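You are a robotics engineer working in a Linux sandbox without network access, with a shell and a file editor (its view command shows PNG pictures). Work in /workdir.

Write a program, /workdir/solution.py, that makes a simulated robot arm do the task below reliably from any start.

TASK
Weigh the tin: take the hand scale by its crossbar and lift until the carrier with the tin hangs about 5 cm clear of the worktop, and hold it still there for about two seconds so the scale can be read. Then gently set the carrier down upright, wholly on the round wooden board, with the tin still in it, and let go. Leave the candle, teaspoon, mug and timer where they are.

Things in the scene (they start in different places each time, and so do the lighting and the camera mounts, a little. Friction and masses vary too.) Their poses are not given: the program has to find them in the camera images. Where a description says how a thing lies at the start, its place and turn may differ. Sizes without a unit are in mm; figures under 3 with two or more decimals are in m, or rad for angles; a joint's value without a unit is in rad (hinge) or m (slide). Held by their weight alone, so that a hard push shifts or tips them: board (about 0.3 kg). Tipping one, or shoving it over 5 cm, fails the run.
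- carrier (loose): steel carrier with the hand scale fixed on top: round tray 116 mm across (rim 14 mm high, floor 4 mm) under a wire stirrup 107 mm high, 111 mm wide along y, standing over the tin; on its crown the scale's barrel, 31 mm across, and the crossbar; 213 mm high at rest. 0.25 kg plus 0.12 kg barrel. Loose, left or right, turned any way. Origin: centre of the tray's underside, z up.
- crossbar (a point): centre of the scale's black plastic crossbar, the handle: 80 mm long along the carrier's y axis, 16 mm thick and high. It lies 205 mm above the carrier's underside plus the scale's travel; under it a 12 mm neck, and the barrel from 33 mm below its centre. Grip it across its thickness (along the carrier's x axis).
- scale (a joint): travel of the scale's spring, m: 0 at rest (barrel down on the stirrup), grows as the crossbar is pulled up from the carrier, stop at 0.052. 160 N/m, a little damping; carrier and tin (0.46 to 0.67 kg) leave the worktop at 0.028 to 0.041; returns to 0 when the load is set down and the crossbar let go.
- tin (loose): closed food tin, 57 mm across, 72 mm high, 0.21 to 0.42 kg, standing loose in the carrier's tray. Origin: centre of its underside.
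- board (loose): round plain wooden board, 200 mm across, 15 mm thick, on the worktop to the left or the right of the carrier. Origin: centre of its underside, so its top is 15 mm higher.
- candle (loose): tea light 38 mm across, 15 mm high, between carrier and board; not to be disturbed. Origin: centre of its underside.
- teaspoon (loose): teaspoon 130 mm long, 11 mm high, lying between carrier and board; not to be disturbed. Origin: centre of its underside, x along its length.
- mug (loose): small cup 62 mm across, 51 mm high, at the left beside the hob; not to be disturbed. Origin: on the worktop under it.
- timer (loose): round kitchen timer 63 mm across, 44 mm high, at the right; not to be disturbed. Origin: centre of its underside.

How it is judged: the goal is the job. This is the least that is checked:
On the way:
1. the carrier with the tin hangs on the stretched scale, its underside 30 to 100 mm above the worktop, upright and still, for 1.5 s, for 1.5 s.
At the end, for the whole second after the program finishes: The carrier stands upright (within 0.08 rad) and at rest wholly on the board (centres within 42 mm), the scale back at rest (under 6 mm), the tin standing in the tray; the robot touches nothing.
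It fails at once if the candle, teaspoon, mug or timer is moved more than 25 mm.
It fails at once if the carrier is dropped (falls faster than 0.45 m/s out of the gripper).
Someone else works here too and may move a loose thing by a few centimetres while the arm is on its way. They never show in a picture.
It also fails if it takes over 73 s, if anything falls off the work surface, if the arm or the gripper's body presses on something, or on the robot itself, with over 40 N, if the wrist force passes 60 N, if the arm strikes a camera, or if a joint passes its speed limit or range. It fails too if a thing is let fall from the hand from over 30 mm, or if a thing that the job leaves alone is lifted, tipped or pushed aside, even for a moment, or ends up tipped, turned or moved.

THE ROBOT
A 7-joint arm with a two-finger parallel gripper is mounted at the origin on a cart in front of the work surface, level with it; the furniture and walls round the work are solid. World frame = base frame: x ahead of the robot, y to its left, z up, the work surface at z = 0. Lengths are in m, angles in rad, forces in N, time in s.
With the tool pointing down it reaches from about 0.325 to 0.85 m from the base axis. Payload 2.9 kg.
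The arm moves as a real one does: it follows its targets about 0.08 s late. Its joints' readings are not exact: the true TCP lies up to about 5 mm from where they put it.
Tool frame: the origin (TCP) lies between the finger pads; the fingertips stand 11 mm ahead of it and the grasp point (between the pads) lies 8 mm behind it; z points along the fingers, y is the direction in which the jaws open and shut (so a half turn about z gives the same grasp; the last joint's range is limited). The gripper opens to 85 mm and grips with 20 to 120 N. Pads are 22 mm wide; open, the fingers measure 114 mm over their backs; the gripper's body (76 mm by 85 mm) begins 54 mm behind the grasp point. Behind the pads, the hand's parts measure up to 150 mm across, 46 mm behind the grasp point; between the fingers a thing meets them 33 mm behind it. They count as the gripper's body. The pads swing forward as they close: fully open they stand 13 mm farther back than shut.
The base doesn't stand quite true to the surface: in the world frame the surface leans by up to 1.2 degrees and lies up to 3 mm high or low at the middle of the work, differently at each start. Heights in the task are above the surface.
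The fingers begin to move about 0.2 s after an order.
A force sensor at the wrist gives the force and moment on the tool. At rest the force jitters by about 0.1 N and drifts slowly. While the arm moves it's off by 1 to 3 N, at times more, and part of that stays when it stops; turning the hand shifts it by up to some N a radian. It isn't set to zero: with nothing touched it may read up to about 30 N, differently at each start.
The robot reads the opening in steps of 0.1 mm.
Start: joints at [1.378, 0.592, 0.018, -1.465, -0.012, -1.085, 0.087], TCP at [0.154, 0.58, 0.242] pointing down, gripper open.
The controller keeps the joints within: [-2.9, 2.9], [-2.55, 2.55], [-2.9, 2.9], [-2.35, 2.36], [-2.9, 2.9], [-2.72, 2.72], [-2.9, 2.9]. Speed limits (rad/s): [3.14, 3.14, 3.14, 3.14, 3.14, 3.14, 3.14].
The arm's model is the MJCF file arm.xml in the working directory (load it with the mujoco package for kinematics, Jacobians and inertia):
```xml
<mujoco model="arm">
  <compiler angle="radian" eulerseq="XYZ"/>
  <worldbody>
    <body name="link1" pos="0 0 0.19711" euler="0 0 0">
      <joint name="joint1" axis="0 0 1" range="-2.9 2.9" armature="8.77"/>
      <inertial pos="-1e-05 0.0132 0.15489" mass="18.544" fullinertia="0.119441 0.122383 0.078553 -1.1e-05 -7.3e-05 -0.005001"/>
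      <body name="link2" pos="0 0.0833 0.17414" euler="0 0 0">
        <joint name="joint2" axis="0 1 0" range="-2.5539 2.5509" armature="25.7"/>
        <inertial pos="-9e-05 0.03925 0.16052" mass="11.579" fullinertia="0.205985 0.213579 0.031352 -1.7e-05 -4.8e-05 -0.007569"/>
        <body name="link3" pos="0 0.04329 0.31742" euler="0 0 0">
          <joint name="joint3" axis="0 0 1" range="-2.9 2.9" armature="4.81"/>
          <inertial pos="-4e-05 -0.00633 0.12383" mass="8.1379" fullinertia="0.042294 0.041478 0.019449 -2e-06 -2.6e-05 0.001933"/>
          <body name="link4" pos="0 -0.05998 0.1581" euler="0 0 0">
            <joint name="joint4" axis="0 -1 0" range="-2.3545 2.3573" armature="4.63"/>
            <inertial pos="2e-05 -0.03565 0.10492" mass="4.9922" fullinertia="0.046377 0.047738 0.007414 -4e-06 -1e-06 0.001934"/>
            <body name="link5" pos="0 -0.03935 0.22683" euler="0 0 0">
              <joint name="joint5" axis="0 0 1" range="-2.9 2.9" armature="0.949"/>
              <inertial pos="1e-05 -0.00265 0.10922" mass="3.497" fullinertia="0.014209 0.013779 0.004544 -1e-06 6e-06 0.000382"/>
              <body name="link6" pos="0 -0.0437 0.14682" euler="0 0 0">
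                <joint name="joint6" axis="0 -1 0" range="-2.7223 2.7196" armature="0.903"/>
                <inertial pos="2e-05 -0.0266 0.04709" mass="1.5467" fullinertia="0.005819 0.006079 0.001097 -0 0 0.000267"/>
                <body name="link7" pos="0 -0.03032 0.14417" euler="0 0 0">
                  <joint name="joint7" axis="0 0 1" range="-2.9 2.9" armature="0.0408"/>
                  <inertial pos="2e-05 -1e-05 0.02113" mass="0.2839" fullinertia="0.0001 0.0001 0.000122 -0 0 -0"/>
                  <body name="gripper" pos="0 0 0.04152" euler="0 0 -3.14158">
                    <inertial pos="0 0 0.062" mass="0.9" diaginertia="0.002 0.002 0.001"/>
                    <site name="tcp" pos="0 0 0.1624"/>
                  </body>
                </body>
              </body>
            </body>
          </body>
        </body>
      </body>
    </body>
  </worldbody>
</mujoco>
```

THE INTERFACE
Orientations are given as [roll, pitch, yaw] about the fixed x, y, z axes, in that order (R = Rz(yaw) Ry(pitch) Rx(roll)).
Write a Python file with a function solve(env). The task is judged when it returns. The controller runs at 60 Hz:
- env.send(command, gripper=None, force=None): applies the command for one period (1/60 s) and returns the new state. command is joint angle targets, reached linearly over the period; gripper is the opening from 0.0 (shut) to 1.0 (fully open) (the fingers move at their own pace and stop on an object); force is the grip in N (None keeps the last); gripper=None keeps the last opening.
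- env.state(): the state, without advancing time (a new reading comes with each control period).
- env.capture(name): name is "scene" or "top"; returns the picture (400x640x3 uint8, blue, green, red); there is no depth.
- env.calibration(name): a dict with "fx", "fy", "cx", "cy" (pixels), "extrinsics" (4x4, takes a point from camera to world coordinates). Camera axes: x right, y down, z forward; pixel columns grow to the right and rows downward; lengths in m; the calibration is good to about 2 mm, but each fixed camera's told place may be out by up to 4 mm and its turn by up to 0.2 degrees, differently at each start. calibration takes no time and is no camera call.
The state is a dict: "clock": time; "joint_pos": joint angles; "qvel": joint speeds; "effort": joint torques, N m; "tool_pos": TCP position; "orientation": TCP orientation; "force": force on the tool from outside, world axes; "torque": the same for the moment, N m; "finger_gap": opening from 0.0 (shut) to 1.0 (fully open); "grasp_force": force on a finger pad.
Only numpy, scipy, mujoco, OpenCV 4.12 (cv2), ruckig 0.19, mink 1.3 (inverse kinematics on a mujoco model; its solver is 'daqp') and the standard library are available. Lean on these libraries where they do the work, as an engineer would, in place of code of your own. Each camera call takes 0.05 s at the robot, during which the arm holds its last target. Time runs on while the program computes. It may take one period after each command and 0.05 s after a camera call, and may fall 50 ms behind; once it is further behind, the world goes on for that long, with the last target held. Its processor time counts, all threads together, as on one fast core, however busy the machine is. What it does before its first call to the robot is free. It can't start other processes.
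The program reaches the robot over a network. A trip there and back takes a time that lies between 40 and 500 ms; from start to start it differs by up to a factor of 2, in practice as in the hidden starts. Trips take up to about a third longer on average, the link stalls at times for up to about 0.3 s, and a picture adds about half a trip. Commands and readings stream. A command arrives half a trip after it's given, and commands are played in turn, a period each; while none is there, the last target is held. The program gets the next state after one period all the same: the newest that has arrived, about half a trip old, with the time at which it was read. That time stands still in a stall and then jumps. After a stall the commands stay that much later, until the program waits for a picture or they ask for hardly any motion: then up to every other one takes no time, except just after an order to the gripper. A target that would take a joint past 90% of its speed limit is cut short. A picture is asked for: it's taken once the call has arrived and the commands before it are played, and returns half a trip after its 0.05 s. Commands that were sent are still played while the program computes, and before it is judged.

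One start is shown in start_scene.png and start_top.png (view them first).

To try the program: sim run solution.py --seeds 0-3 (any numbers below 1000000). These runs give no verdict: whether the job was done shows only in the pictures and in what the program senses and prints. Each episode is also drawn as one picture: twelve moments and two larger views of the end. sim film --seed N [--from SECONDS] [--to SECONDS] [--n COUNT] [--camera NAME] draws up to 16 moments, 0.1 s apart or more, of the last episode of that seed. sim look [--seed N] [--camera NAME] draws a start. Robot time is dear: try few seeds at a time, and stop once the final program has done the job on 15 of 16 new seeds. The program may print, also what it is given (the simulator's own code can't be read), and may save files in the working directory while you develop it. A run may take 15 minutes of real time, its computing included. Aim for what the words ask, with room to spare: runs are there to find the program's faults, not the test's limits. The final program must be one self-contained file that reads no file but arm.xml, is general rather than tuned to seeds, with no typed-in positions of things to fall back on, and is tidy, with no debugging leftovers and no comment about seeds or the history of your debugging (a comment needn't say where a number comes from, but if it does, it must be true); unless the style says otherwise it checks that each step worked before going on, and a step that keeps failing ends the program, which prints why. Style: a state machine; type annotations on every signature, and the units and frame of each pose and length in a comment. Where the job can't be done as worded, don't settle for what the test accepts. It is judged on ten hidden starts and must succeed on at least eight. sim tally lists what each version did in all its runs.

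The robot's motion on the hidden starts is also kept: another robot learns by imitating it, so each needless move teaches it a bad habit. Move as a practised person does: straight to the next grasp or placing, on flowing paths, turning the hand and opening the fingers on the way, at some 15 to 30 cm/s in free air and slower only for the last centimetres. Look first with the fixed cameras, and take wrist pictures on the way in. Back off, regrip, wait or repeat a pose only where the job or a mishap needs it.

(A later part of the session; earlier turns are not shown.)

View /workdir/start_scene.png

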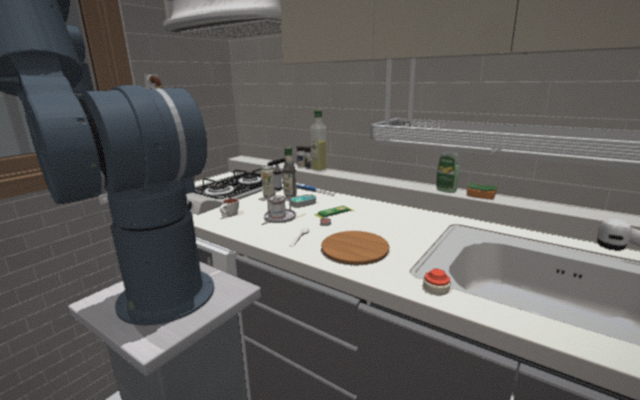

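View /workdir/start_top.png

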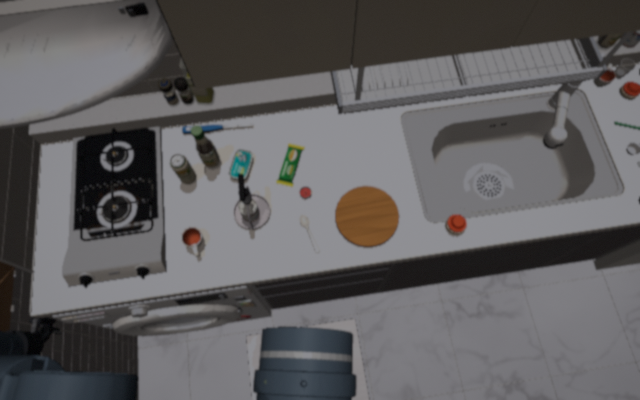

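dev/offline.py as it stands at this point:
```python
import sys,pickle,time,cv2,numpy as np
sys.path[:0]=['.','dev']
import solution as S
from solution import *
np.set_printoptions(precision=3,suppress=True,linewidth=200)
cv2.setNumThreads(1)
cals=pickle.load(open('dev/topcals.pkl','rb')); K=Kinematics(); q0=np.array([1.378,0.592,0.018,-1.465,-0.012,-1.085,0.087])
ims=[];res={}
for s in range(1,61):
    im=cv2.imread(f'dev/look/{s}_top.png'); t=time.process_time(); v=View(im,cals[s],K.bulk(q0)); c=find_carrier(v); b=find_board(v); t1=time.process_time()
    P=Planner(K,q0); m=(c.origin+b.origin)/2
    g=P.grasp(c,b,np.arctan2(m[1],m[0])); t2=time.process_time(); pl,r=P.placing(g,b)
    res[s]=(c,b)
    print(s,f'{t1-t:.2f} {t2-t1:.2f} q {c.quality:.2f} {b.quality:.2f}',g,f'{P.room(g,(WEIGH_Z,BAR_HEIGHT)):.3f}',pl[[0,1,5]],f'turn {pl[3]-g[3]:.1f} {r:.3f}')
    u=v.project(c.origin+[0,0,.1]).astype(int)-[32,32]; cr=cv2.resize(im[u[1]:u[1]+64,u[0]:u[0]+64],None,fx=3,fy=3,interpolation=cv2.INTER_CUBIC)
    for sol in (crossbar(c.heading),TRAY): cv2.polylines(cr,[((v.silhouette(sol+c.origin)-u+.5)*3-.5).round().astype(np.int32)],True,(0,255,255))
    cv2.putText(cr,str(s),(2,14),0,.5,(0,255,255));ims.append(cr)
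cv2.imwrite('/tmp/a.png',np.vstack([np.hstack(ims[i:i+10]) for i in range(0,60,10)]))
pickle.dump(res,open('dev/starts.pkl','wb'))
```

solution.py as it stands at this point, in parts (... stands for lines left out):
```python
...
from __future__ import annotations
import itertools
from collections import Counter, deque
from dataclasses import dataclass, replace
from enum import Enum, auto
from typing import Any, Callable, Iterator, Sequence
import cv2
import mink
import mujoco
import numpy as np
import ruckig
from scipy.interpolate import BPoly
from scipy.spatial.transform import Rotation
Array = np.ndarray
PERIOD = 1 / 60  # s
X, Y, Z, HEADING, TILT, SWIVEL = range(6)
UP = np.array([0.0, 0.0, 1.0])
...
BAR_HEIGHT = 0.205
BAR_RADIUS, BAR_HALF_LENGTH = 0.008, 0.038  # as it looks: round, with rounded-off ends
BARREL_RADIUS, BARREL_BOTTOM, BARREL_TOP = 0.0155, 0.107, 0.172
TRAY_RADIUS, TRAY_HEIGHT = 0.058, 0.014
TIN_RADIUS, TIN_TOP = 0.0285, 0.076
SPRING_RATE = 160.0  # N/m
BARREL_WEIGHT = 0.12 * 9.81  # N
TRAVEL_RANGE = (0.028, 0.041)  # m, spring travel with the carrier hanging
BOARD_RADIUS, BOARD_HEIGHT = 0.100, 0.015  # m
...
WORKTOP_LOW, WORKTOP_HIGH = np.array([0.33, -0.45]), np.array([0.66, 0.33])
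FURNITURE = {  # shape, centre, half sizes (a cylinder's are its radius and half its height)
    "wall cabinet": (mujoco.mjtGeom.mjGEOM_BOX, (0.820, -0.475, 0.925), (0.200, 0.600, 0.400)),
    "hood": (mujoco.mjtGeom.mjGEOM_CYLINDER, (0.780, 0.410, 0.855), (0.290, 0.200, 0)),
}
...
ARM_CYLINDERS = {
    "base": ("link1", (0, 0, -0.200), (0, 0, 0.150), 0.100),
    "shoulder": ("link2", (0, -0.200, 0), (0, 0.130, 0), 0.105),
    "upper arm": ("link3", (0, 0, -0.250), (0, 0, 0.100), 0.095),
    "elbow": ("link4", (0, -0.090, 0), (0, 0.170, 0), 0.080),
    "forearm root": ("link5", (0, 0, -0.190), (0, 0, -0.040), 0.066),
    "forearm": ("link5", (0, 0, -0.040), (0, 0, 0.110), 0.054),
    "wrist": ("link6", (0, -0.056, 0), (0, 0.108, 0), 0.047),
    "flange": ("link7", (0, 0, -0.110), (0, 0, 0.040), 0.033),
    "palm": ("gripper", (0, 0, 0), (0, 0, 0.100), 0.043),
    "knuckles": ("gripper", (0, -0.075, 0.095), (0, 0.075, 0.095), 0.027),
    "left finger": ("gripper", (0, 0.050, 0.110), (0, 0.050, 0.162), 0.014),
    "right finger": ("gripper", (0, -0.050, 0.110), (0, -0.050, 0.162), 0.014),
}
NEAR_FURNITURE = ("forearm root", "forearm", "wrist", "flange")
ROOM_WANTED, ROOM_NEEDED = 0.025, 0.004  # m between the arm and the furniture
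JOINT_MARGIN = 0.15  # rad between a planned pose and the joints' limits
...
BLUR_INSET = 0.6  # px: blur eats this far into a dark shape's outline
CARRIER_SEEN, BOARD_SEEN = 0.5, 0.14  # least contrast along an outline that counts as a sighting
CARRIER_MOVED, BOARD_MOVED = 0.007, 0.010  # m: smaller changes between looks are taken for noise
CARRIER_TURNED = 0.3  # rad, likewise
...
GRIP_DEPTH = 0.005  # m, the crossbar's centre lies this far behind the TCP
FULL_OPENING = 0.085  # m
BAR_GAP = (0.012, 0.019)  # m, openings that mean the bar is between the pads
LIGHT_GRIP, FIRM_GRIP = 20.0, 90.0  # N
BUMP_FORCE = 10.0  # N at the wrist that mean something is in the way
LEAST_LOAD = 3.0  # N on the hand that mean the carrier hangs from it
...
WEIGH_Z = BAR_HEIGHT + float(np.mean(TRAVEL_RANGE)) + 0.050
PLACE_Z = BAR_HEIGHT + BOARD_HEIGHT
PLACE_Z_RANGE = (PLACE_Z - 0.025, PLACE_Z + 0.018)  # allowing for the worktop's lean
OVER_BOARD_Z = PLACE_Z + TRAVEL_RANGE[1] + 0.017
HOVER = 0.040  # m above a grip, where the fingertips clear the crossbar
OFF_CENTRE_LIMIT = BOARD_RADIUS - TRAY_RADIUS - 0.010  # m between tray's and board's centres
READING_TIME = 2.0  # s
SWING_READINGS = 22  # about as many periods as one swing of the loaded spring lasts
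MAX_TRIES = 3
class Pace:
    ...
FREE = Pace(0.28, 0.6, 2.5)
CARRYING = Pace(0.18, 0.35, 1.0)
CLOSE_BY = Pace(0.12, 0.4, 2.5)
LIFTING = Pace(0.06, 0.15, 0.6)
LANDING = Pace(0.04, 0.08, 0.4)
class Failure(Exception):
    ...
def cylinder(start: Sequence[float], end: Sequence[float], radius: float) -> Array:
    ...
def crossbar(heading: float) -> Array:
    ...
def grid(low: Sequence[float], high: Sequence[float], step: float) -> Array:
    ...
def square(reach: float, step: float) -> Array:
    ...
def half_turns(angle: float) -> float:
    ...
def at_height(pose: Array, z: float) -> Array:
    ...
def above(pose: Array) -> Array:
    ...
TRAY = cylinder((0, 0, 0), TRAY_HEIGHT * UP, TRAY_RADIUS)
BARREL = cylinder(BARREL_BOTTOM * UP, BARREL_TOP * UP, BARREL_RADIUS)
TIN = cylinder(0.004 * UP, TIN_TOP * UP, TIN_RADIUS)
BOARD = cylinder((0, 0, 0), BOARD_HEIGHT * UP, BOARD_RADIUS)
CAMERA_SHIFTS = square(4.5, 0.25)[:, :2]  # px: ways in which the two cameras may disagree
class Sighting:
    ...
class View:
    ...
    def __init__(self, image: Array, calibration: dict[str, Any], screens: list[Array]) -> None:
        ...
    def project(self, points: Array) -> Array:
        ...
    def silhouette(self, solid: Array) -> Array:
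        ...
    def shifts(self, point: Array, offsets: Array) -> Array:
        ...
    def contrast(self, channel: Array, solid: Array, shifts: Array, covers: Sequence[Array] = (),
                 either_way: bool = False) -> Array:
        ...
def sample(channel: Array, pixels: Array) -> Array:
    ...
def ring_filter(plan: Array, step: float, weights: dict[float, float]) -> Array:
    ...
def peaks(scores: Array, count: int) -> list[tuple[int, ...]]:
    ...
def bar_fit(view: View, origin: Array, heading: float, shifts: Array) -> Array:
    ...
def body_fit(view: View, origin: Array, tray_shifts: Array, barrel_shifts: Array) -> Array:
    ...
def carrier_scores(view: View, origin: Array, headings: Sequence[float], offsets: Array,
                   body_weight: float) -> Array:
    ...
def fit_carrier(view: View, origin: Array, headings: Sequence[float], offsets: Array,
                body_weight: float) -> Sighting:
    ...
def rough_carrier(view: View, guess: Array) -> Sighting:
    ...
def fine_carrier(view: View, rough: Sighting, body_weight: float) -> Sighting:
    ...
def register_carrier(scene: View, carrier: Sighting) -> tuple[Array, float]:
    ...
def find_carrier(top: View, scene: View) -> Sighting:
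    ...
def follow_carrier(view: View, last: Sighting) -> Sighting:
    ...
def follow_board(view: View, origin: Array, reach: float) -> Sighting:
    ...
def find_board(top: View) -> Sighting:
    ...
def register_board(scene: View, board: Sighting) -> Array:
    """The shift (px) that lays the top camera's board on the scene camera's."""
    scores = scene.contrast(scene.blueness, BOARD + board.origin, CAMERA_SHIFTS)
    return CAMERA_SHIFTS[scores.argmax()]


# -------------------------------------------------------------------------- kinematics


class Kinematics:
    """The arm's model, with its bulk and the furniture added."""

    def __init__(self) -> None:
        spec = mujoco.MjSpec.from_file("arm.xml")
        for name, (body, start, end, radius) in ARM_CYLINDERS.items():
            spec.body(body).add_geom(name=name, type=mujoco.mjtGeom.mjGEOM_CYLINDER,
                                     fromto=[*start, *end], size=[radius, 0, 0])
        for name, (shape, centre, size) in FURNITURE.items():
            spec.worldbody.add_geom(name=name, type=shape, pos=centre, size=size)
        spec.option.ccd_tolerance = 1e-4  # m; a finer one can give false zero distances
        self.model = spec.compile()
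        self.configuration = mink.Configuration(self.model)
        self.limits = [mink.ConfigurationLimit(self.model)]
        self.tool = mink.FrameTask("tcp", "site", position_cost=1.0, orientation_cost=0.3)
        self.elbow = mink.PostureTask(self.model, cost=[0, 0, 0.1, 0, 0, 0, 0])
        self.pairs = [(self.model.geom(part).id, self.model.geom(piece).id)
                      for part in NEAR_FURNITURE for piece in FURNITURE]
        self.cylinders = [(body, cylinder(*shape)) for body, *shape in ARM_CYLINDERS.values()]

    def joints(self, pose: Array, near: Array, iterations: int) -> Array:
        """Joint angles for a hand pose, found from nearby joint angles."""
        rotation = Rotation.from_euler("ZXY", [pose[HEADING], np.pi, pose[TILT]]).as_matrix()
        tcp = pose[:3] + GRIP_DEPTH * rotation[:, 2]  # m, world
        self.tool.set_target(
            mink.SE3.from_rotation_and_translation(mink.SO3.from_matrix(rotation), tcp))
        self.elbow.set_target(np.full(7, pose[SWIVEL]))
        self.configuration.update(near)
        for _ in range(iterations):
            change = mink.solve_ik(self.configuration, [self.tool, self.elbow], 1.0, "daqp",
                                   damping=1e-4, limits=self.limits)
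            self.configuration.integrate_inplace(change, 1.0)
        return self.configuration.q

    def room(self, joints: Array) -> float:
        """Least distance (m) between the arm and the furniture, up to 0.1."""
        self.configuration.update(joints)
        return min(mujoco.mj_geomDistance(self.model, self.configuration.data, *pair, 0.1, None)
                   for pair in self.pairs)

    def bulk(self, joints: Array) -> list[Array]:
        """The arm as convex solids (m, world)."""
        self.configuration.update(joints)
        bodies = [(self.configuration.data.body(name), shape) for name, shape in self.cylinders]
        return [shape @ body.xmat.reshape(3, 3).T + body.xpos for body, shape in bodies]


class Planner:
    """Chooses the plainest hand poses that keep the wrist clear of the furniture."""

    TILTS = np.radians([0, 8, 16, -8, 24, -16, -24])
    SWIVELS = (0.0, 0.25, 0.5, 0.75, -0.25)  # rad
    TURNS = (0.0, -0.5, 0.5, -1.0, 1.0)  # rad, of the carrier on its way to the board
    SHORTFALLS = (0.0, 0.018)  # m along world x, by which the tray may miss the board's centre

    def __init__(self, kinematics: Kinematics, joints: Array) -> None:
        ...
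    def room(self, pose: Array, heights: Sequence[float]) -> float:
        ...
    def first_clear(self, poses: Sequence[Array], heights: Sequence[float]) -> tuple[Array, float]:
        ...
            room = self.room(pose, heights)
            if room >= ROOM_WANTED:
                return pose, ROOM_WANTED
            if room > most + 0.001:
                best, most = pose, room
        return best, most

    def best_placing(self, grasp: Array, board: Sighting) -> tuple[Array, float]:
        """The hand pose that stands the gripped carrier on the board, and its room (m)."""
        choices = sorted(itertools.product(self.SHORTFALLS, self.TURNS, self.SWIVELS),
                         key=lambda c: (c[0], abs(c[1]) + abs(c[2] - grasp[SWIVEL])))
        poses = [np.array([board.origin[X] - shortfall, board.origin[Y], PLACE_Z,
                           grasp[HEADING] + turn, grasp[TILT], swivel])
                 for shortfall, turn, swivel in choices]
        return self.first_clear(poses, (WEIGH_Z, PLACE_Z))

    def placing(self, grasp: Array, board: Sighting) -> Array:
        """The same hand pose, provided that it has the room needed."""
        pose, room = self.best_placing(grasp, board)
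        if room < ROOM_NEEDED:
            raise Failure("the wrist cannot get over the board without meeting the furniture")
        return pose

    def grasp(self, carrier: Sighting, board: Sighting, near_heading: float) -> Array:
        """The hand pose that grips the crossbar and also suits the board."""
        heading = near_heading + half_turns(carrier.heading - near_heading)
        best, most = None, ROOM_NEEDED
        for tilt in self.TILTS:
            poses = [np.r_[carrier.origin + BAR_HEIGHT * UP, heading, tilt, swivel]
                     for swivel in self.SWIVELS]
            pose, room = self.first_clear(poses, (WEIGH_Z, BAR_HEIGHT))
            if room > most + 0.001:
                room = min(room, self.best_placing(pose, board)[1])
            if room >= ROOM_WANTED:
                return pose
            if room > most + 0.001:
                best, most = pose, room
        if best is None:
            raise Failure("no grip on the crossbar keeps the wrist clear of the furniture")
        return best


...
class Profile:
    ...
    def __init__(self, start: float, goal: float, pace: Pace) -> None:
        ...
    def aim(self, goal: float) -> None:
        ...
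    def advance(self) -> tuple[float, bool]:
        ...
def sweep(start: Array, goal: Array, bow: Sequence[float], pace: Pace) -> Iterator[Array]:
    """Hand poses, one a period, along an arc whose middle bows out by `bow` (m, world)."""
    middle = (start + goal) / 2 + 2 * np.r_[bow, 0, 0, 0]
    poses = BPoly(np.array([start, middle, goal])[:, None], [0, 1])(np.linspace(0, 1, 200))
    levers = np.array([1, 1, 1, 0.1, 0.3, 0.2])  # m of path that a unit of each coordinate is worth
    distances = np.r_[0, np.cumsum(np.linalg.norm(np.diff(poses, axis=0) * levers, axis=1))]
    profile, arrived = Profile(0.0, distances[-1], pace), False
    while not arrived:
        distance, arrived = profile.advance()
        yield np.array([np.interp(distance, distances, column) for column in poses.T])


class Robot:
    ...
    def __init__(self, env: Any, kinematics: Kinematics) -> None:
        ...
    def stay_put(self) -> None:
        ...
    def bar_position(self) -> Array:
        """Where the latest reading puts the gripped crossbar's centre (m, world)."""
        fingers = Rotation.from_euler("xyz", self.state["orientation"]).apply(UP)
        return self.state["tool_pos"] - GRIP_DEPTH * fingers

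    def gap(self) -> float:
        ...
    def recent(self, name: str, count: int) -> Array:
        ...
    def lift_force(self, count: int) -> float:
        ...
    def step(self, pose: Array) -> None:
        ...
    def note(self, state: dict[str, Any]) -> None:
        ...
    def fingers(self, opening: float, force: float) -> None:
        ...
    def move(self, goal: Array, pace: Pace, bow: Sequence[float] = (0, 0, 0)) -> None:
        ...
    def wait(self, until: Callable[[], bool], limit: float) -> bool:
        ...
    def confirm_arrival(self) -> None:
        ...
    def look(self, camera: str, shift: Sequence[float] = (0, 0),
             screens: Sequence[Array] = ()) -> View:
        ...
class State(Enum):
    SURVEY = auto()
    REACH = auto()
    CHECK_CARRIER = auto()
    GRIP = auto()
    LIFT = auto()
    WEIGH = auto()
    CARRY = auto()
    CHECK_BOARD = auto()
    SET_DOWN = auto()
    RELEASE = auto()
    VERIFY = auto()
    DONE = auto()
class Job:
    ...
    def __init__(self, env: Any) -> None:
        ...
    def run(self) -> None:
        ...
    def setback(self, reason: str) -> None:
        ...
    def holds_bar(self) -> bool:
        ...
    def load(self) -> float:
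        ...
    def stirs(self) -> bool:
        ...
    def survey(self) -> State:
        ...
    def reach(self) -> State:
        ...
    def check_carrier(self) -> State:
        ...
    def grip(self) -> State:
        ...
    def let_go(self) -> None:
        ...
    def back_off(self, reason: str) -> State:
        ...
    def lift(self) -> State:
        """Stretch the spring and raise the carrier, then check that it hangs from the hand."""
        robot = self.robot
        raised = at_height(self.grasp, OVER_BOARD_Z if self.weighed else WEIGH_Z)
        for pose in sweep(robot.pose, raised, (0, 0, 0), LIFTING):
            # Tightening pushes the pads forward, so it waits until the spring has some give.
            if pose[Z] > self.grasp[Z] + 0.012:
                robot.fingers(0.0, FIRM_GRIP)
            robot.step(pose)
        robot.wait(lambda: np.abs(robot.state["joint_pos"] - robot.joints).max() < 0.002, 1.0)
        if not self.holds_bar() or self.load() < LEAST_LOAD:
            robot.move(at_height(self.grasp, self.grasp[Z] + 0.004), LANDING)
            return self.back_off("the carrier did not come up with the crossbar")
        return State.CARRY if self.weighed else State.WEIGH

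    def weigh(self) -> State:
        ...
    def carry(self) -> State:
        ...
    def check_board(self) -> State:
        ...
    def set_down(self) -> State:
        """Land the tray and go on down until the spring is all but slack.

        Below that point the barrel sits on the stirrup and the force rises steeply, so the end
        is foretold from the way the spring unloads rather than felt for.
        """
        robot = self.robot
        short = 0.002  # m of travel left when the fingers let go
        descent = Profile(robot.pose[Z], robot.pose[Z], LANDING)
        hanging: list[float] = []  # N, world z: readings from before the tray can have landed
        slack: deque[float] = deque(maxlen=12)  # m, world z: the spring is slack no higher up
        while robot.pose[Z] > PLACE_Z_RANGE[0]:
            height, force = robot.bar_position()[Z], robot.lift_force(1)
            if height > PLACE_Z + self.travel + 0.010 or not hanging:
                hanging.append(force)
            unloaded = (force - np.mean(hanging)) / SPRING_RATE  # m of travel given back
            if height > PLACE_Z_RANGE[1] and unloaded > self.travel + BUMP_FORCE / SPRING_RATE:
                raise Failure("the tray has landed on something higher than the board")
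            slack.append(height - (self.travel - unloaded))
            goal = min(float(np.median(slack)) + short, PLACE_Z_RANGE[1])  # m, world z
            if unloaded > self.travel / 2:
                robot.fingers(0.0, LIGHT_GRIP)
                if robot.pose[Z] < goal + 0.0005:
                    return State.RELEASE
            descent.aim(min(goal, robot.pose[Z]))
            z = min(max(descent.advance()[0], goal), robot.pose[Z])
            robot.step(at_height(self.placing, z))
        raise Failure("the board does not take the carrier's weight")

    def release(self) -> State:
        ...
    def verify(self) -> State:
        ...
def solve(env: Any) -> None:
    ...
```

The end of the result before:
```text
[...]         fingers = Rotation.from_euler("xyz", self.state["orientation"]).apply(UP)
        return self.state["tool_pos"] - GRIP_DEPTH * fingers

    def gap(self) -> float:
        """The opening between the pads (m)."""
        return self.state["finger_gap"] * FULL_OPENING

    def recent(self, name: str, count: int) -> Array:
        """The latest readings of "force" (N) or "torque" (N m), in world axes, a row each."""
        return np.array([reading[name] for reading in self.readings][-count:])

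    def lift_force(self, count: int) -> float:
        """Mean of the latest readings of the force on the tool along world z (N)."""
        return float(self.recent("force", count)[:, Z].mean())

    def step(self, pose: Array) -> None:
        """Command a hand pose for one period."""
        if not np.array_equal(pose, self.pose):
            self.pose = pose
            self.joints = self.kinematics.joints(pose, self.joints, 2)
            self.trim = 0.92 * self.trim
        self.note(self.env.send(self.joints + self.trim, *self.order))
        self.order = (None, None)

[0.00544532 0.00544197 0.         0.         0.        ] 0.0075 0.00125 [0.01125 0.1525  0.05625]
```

```bash
cd /workdir; python - <<'E'
exec(open('dev/ed.py').read())
rep('''    SHORTFALLS = (0.0, 0.018)  # m along world x, by which the tray may miss the board's centre
''','''    SHORTFALL = 0.015  # m along world x, by which the tray may stop short of the board's centre
''')
rep('''    def best_placing(self, grasp: Array, board: Sighting) -> tuple[Array, float]:
''','''    def best_placing(self, grasp: Array, board: Sighting,
                     shortfalls: Sequence[float]) -> tuple[Array, float]:
''')
rep('self.SHORTFALLS, self.TURNS','shortfalls, self.TURNS')
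rep('''        """The same hand pose, provided that it has the room needed."""
        pose, room = self.best_placing(grasp, board)''','''        """The hand pose for the placing: centred on the board if the furniture allows it."""
        pose, room = self.best_placing(grasp, board, (0.0, self.SHORTFALL))''')
rep('self.best_placing(pose, board)[1]','self.best_placing(pose, board, (0.0,))[1]')
rep('"""Joint angles for a hand pose, found from nearby joint angles."""','"""Joint angles (rad) for a hand pose, found from nearby joint angles."""')
rep('middle = (start + goal) / 2 + 2 * np.r_[bow, 0, 0, 0]\n','middle = (start + goal) / 2 + 2 * np.r_[bow, 0, 0, 0]  # hand pose: the control point\n')
rep('''        fingers = Rotation.from_euler("xyz", self.state["orientation"]).apply(UP)
''','''        fingers = Rotation.from_euler("xyz", self.state["orientation"]).apply(UP)  # world axes
''')
rep('''        raised = at_height(self.grasp, OVER_BOARD_Z if self.weighed else WEIGH_Z)
''','''        raised = at_height(self.grasp, OVER_BOARD_Z if self.weighed else WEIGH_Z)  # hand pose
''')
rep('''robot.bar_position()[Z], robot.lift_force(1)
''','''robot.bar_position()[Z], robot.lift_force(1)  # m and N, world z
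''')
save()
E
awk 'length>100' solution.py; python dev/paths.py 1; md5sum solution.py; sim run solution.py --seeds 1001-1004
```

```text
33 [ 0.529  0.173  0.205 -1.37  -0.14   0.75 ] [ 0.506 -0.216 -1.37   0.75 ] [0.028 0.015 0.015] v 0.89 lim 0.39 j4 T 3.0 3.0
0 100
5e7597348c0afdb75f264a9ff05ef0a2  solution.py
seed 1001: ran (19.46 s, 0.09 s of it while the program computed)
  peaks (forces smoothed over 0.04 s; joint_speed as a share of its limit): {'wrist_N': 8.3, 'joint_speed': 0.22}
  printed:
    The scale hung still for 2 s, stretched by about 39 mm.
    Done: the carrier stands 9 mm from the board's centre.
seed 1002: ran (17.71 s, 0.12 s of it while the program computed)
  peaks (forces smoothed over 0.04 s; joint_speed as a share of its limit): {'wrist_N': 14.0, 'joint_speed': 0.29}
  printed:
    The scale hung still for 2 s, stretched by about 33 mm.
    Done: the carrier stands 6 mm from the board's centre.
seed 1003: ran (19.02 s, 0.12 s of it while the program computed)
  peaks (forces smoothed over 0.04 s; joint_speed as a share of its limit): {'wrist_N': 6.46, 'joint_speed': 0.22}; upsets: ['board was moved 34 mm at 2.7 s']
  printed:
    The scale hung still for 2 s, stretched by about 29 mm.
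    The board is 35 mm from where it was.
    Done: the carrier stands 5 mm from the board's centre.
seed 1004: ran (18.32 s, 0.11 s of it while the program computed)
  peaks (forces smoothed over 0.04 s; joint_speed as a share of its limit): {'wrist_N': 7.7, 'joint_speed': 0.2}; upsets: ['board was moved 32 mm at 14.8 s']
  printed:
    The scale hung still for 2 s, stretched by about 38 mm.
    Done: the carrier stands 25 mm from the board's centre.
seed 1001 drawn, picture: /workdir/pics/film_24_1001.png
seed 1002 drawn, picture: /workdir/pics/film_24_1002.png
seed 1003 drawn, picture: /workdir/pics/film_24_1003.png
seed 1004 drawn, picture: /workdir/pics/film_24_1004.png
4 run
```

```bash
cd /workdir; cat > dev/ends.py <<'E'
import sys,glob,cv2,numpy as np
rows=[]
for s in sys.argv[1:]:
    im=cv2.imread(sorted(glob.glob(f'pics/film_*_{s}.png'))[-1])
    def z(x,y,w,h): return cv2.resize(im[y:y+h,x:x+w],(int(w*420/h),420),interpolation=cv2.INTER_CUBIC)
    r=np.hstack([z(80,70,150,100),z(770,830,300,200),z(110,810,300,200)]);cv2.putText(r,s,(4,20),0,.7,(0,255,255),2);rows.append(r)
cv2.imwrite('/tmp/a.png',np.vstack(rows))
E
python dev/ends.py 1001 1002 1003 1004; sim film --seed 1002 --from 3 --to 12 --n 16
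```

View /tmp/a.png

```text
picture: /workdir/pics/part_1_1002.png
```

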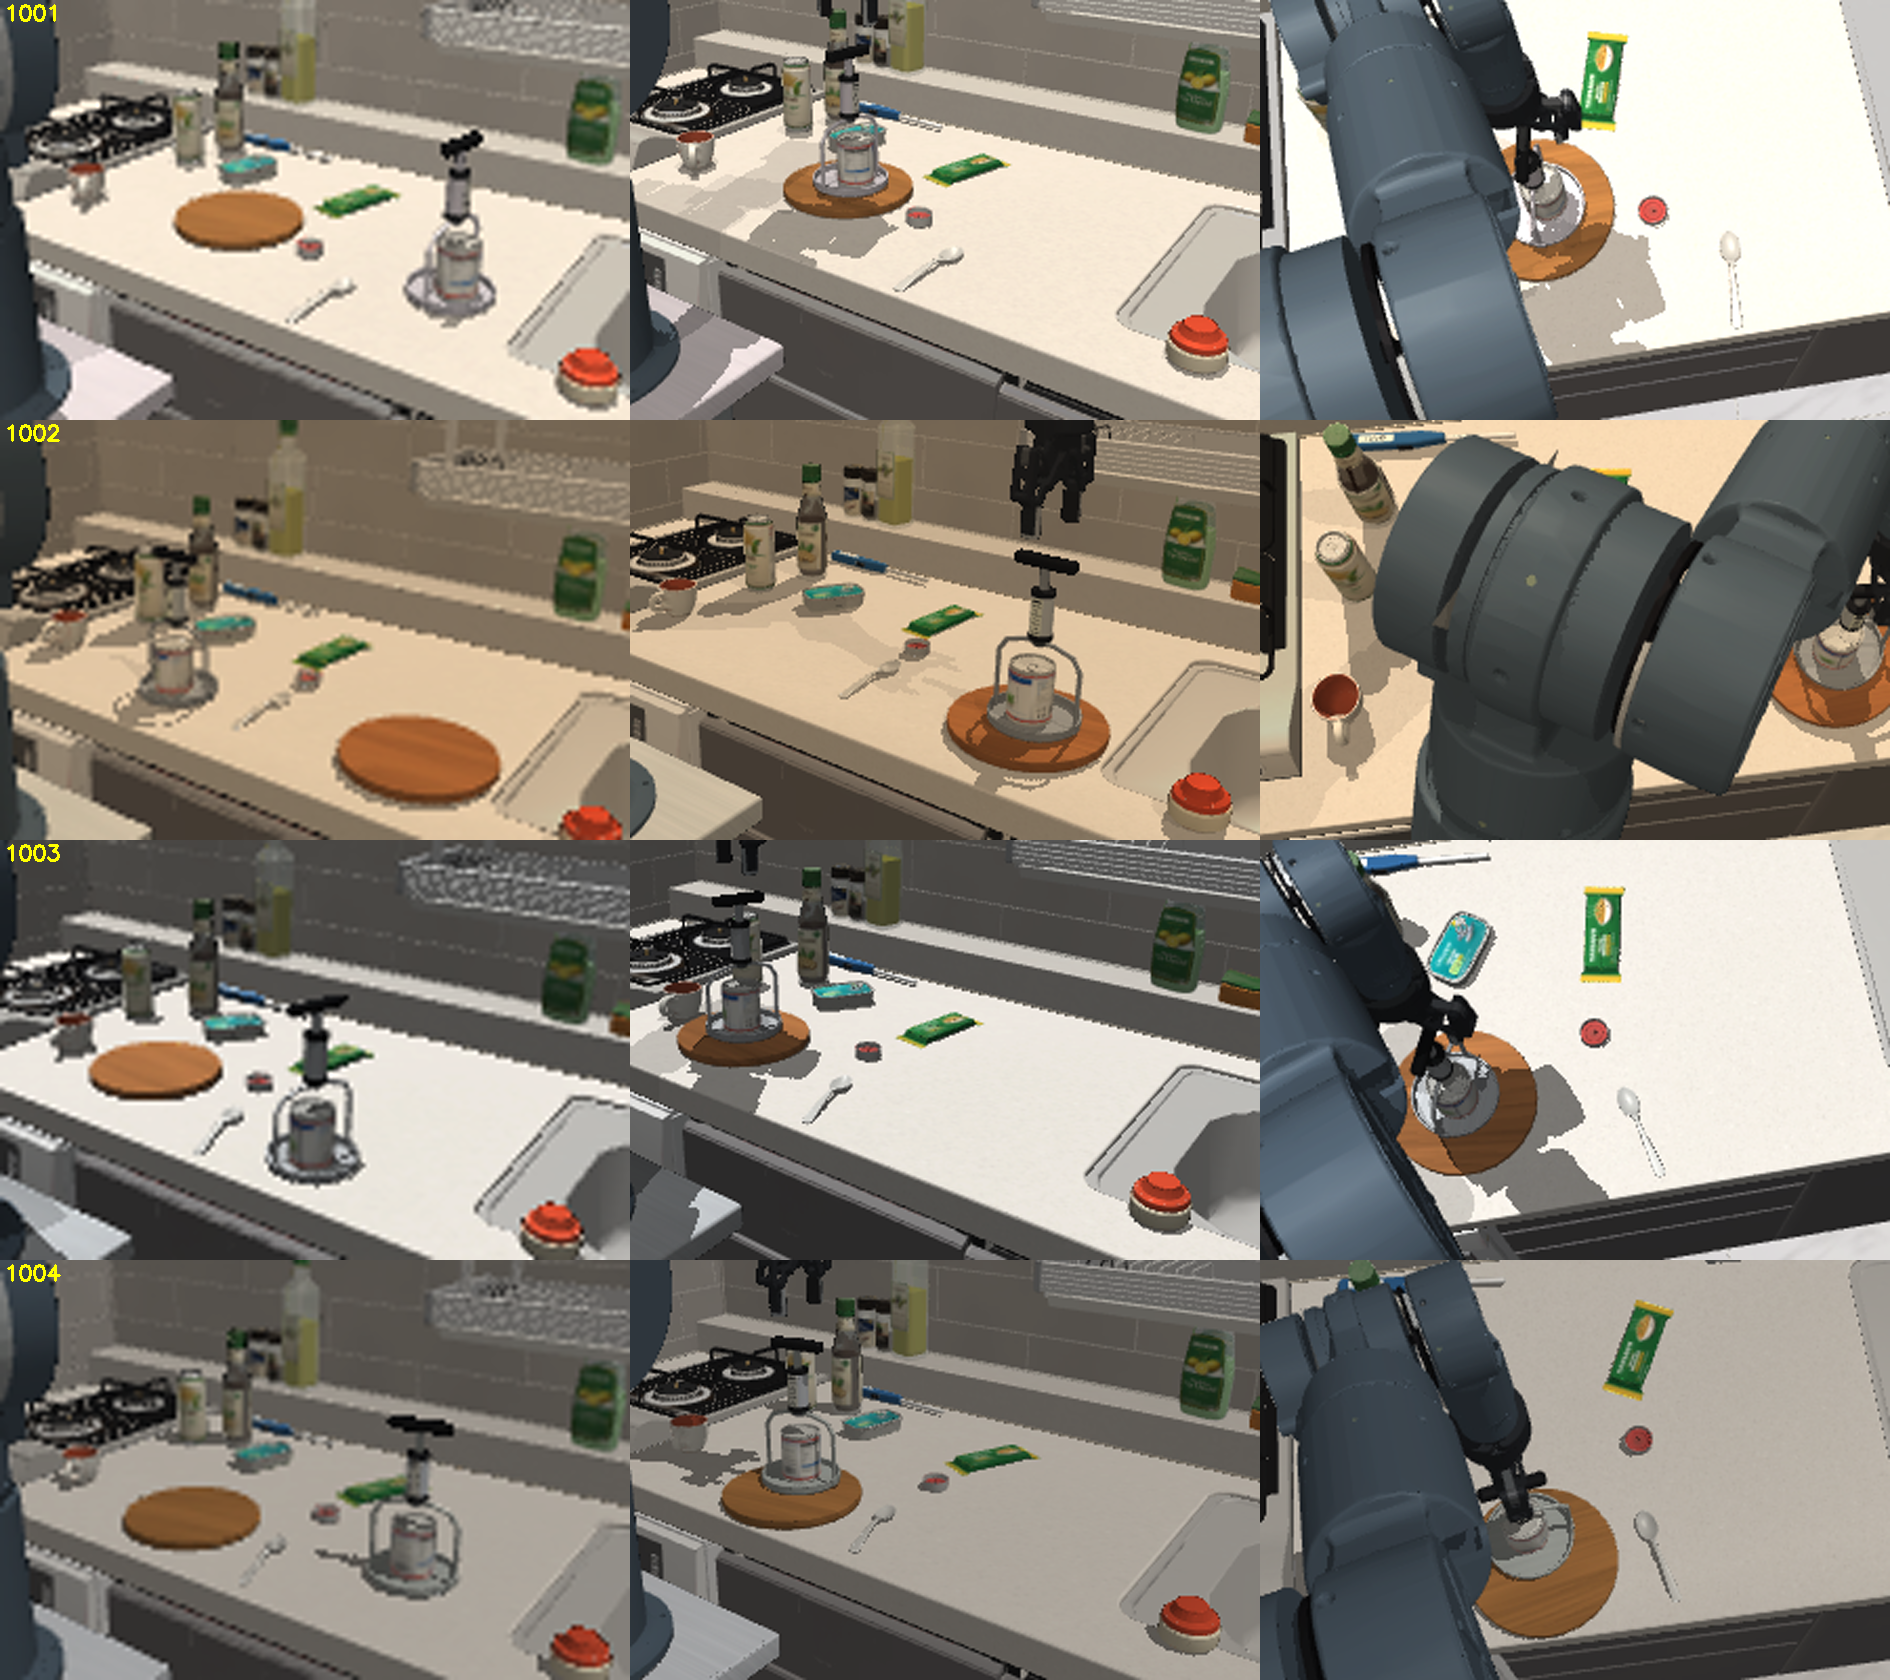

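```bash
cd /workdir; python - <<'E'
import cv2,numpy as np
im=cv2.imread('pics/film_24_1004.png')[900:1000,190:300]
z=cv2.resize(im,None,fx=9,fy=9,interpolation=cv2.INTER_CUBIC)
for k in range(0,1000,100): cv2.line(z,(k,0),(k,12),(0,255,255));cv2.line(z,(0,k),(12,k),(0,255,255))
cv2.imwrite('/tmp/z.png',z)
E
```

View /tmp/z.png

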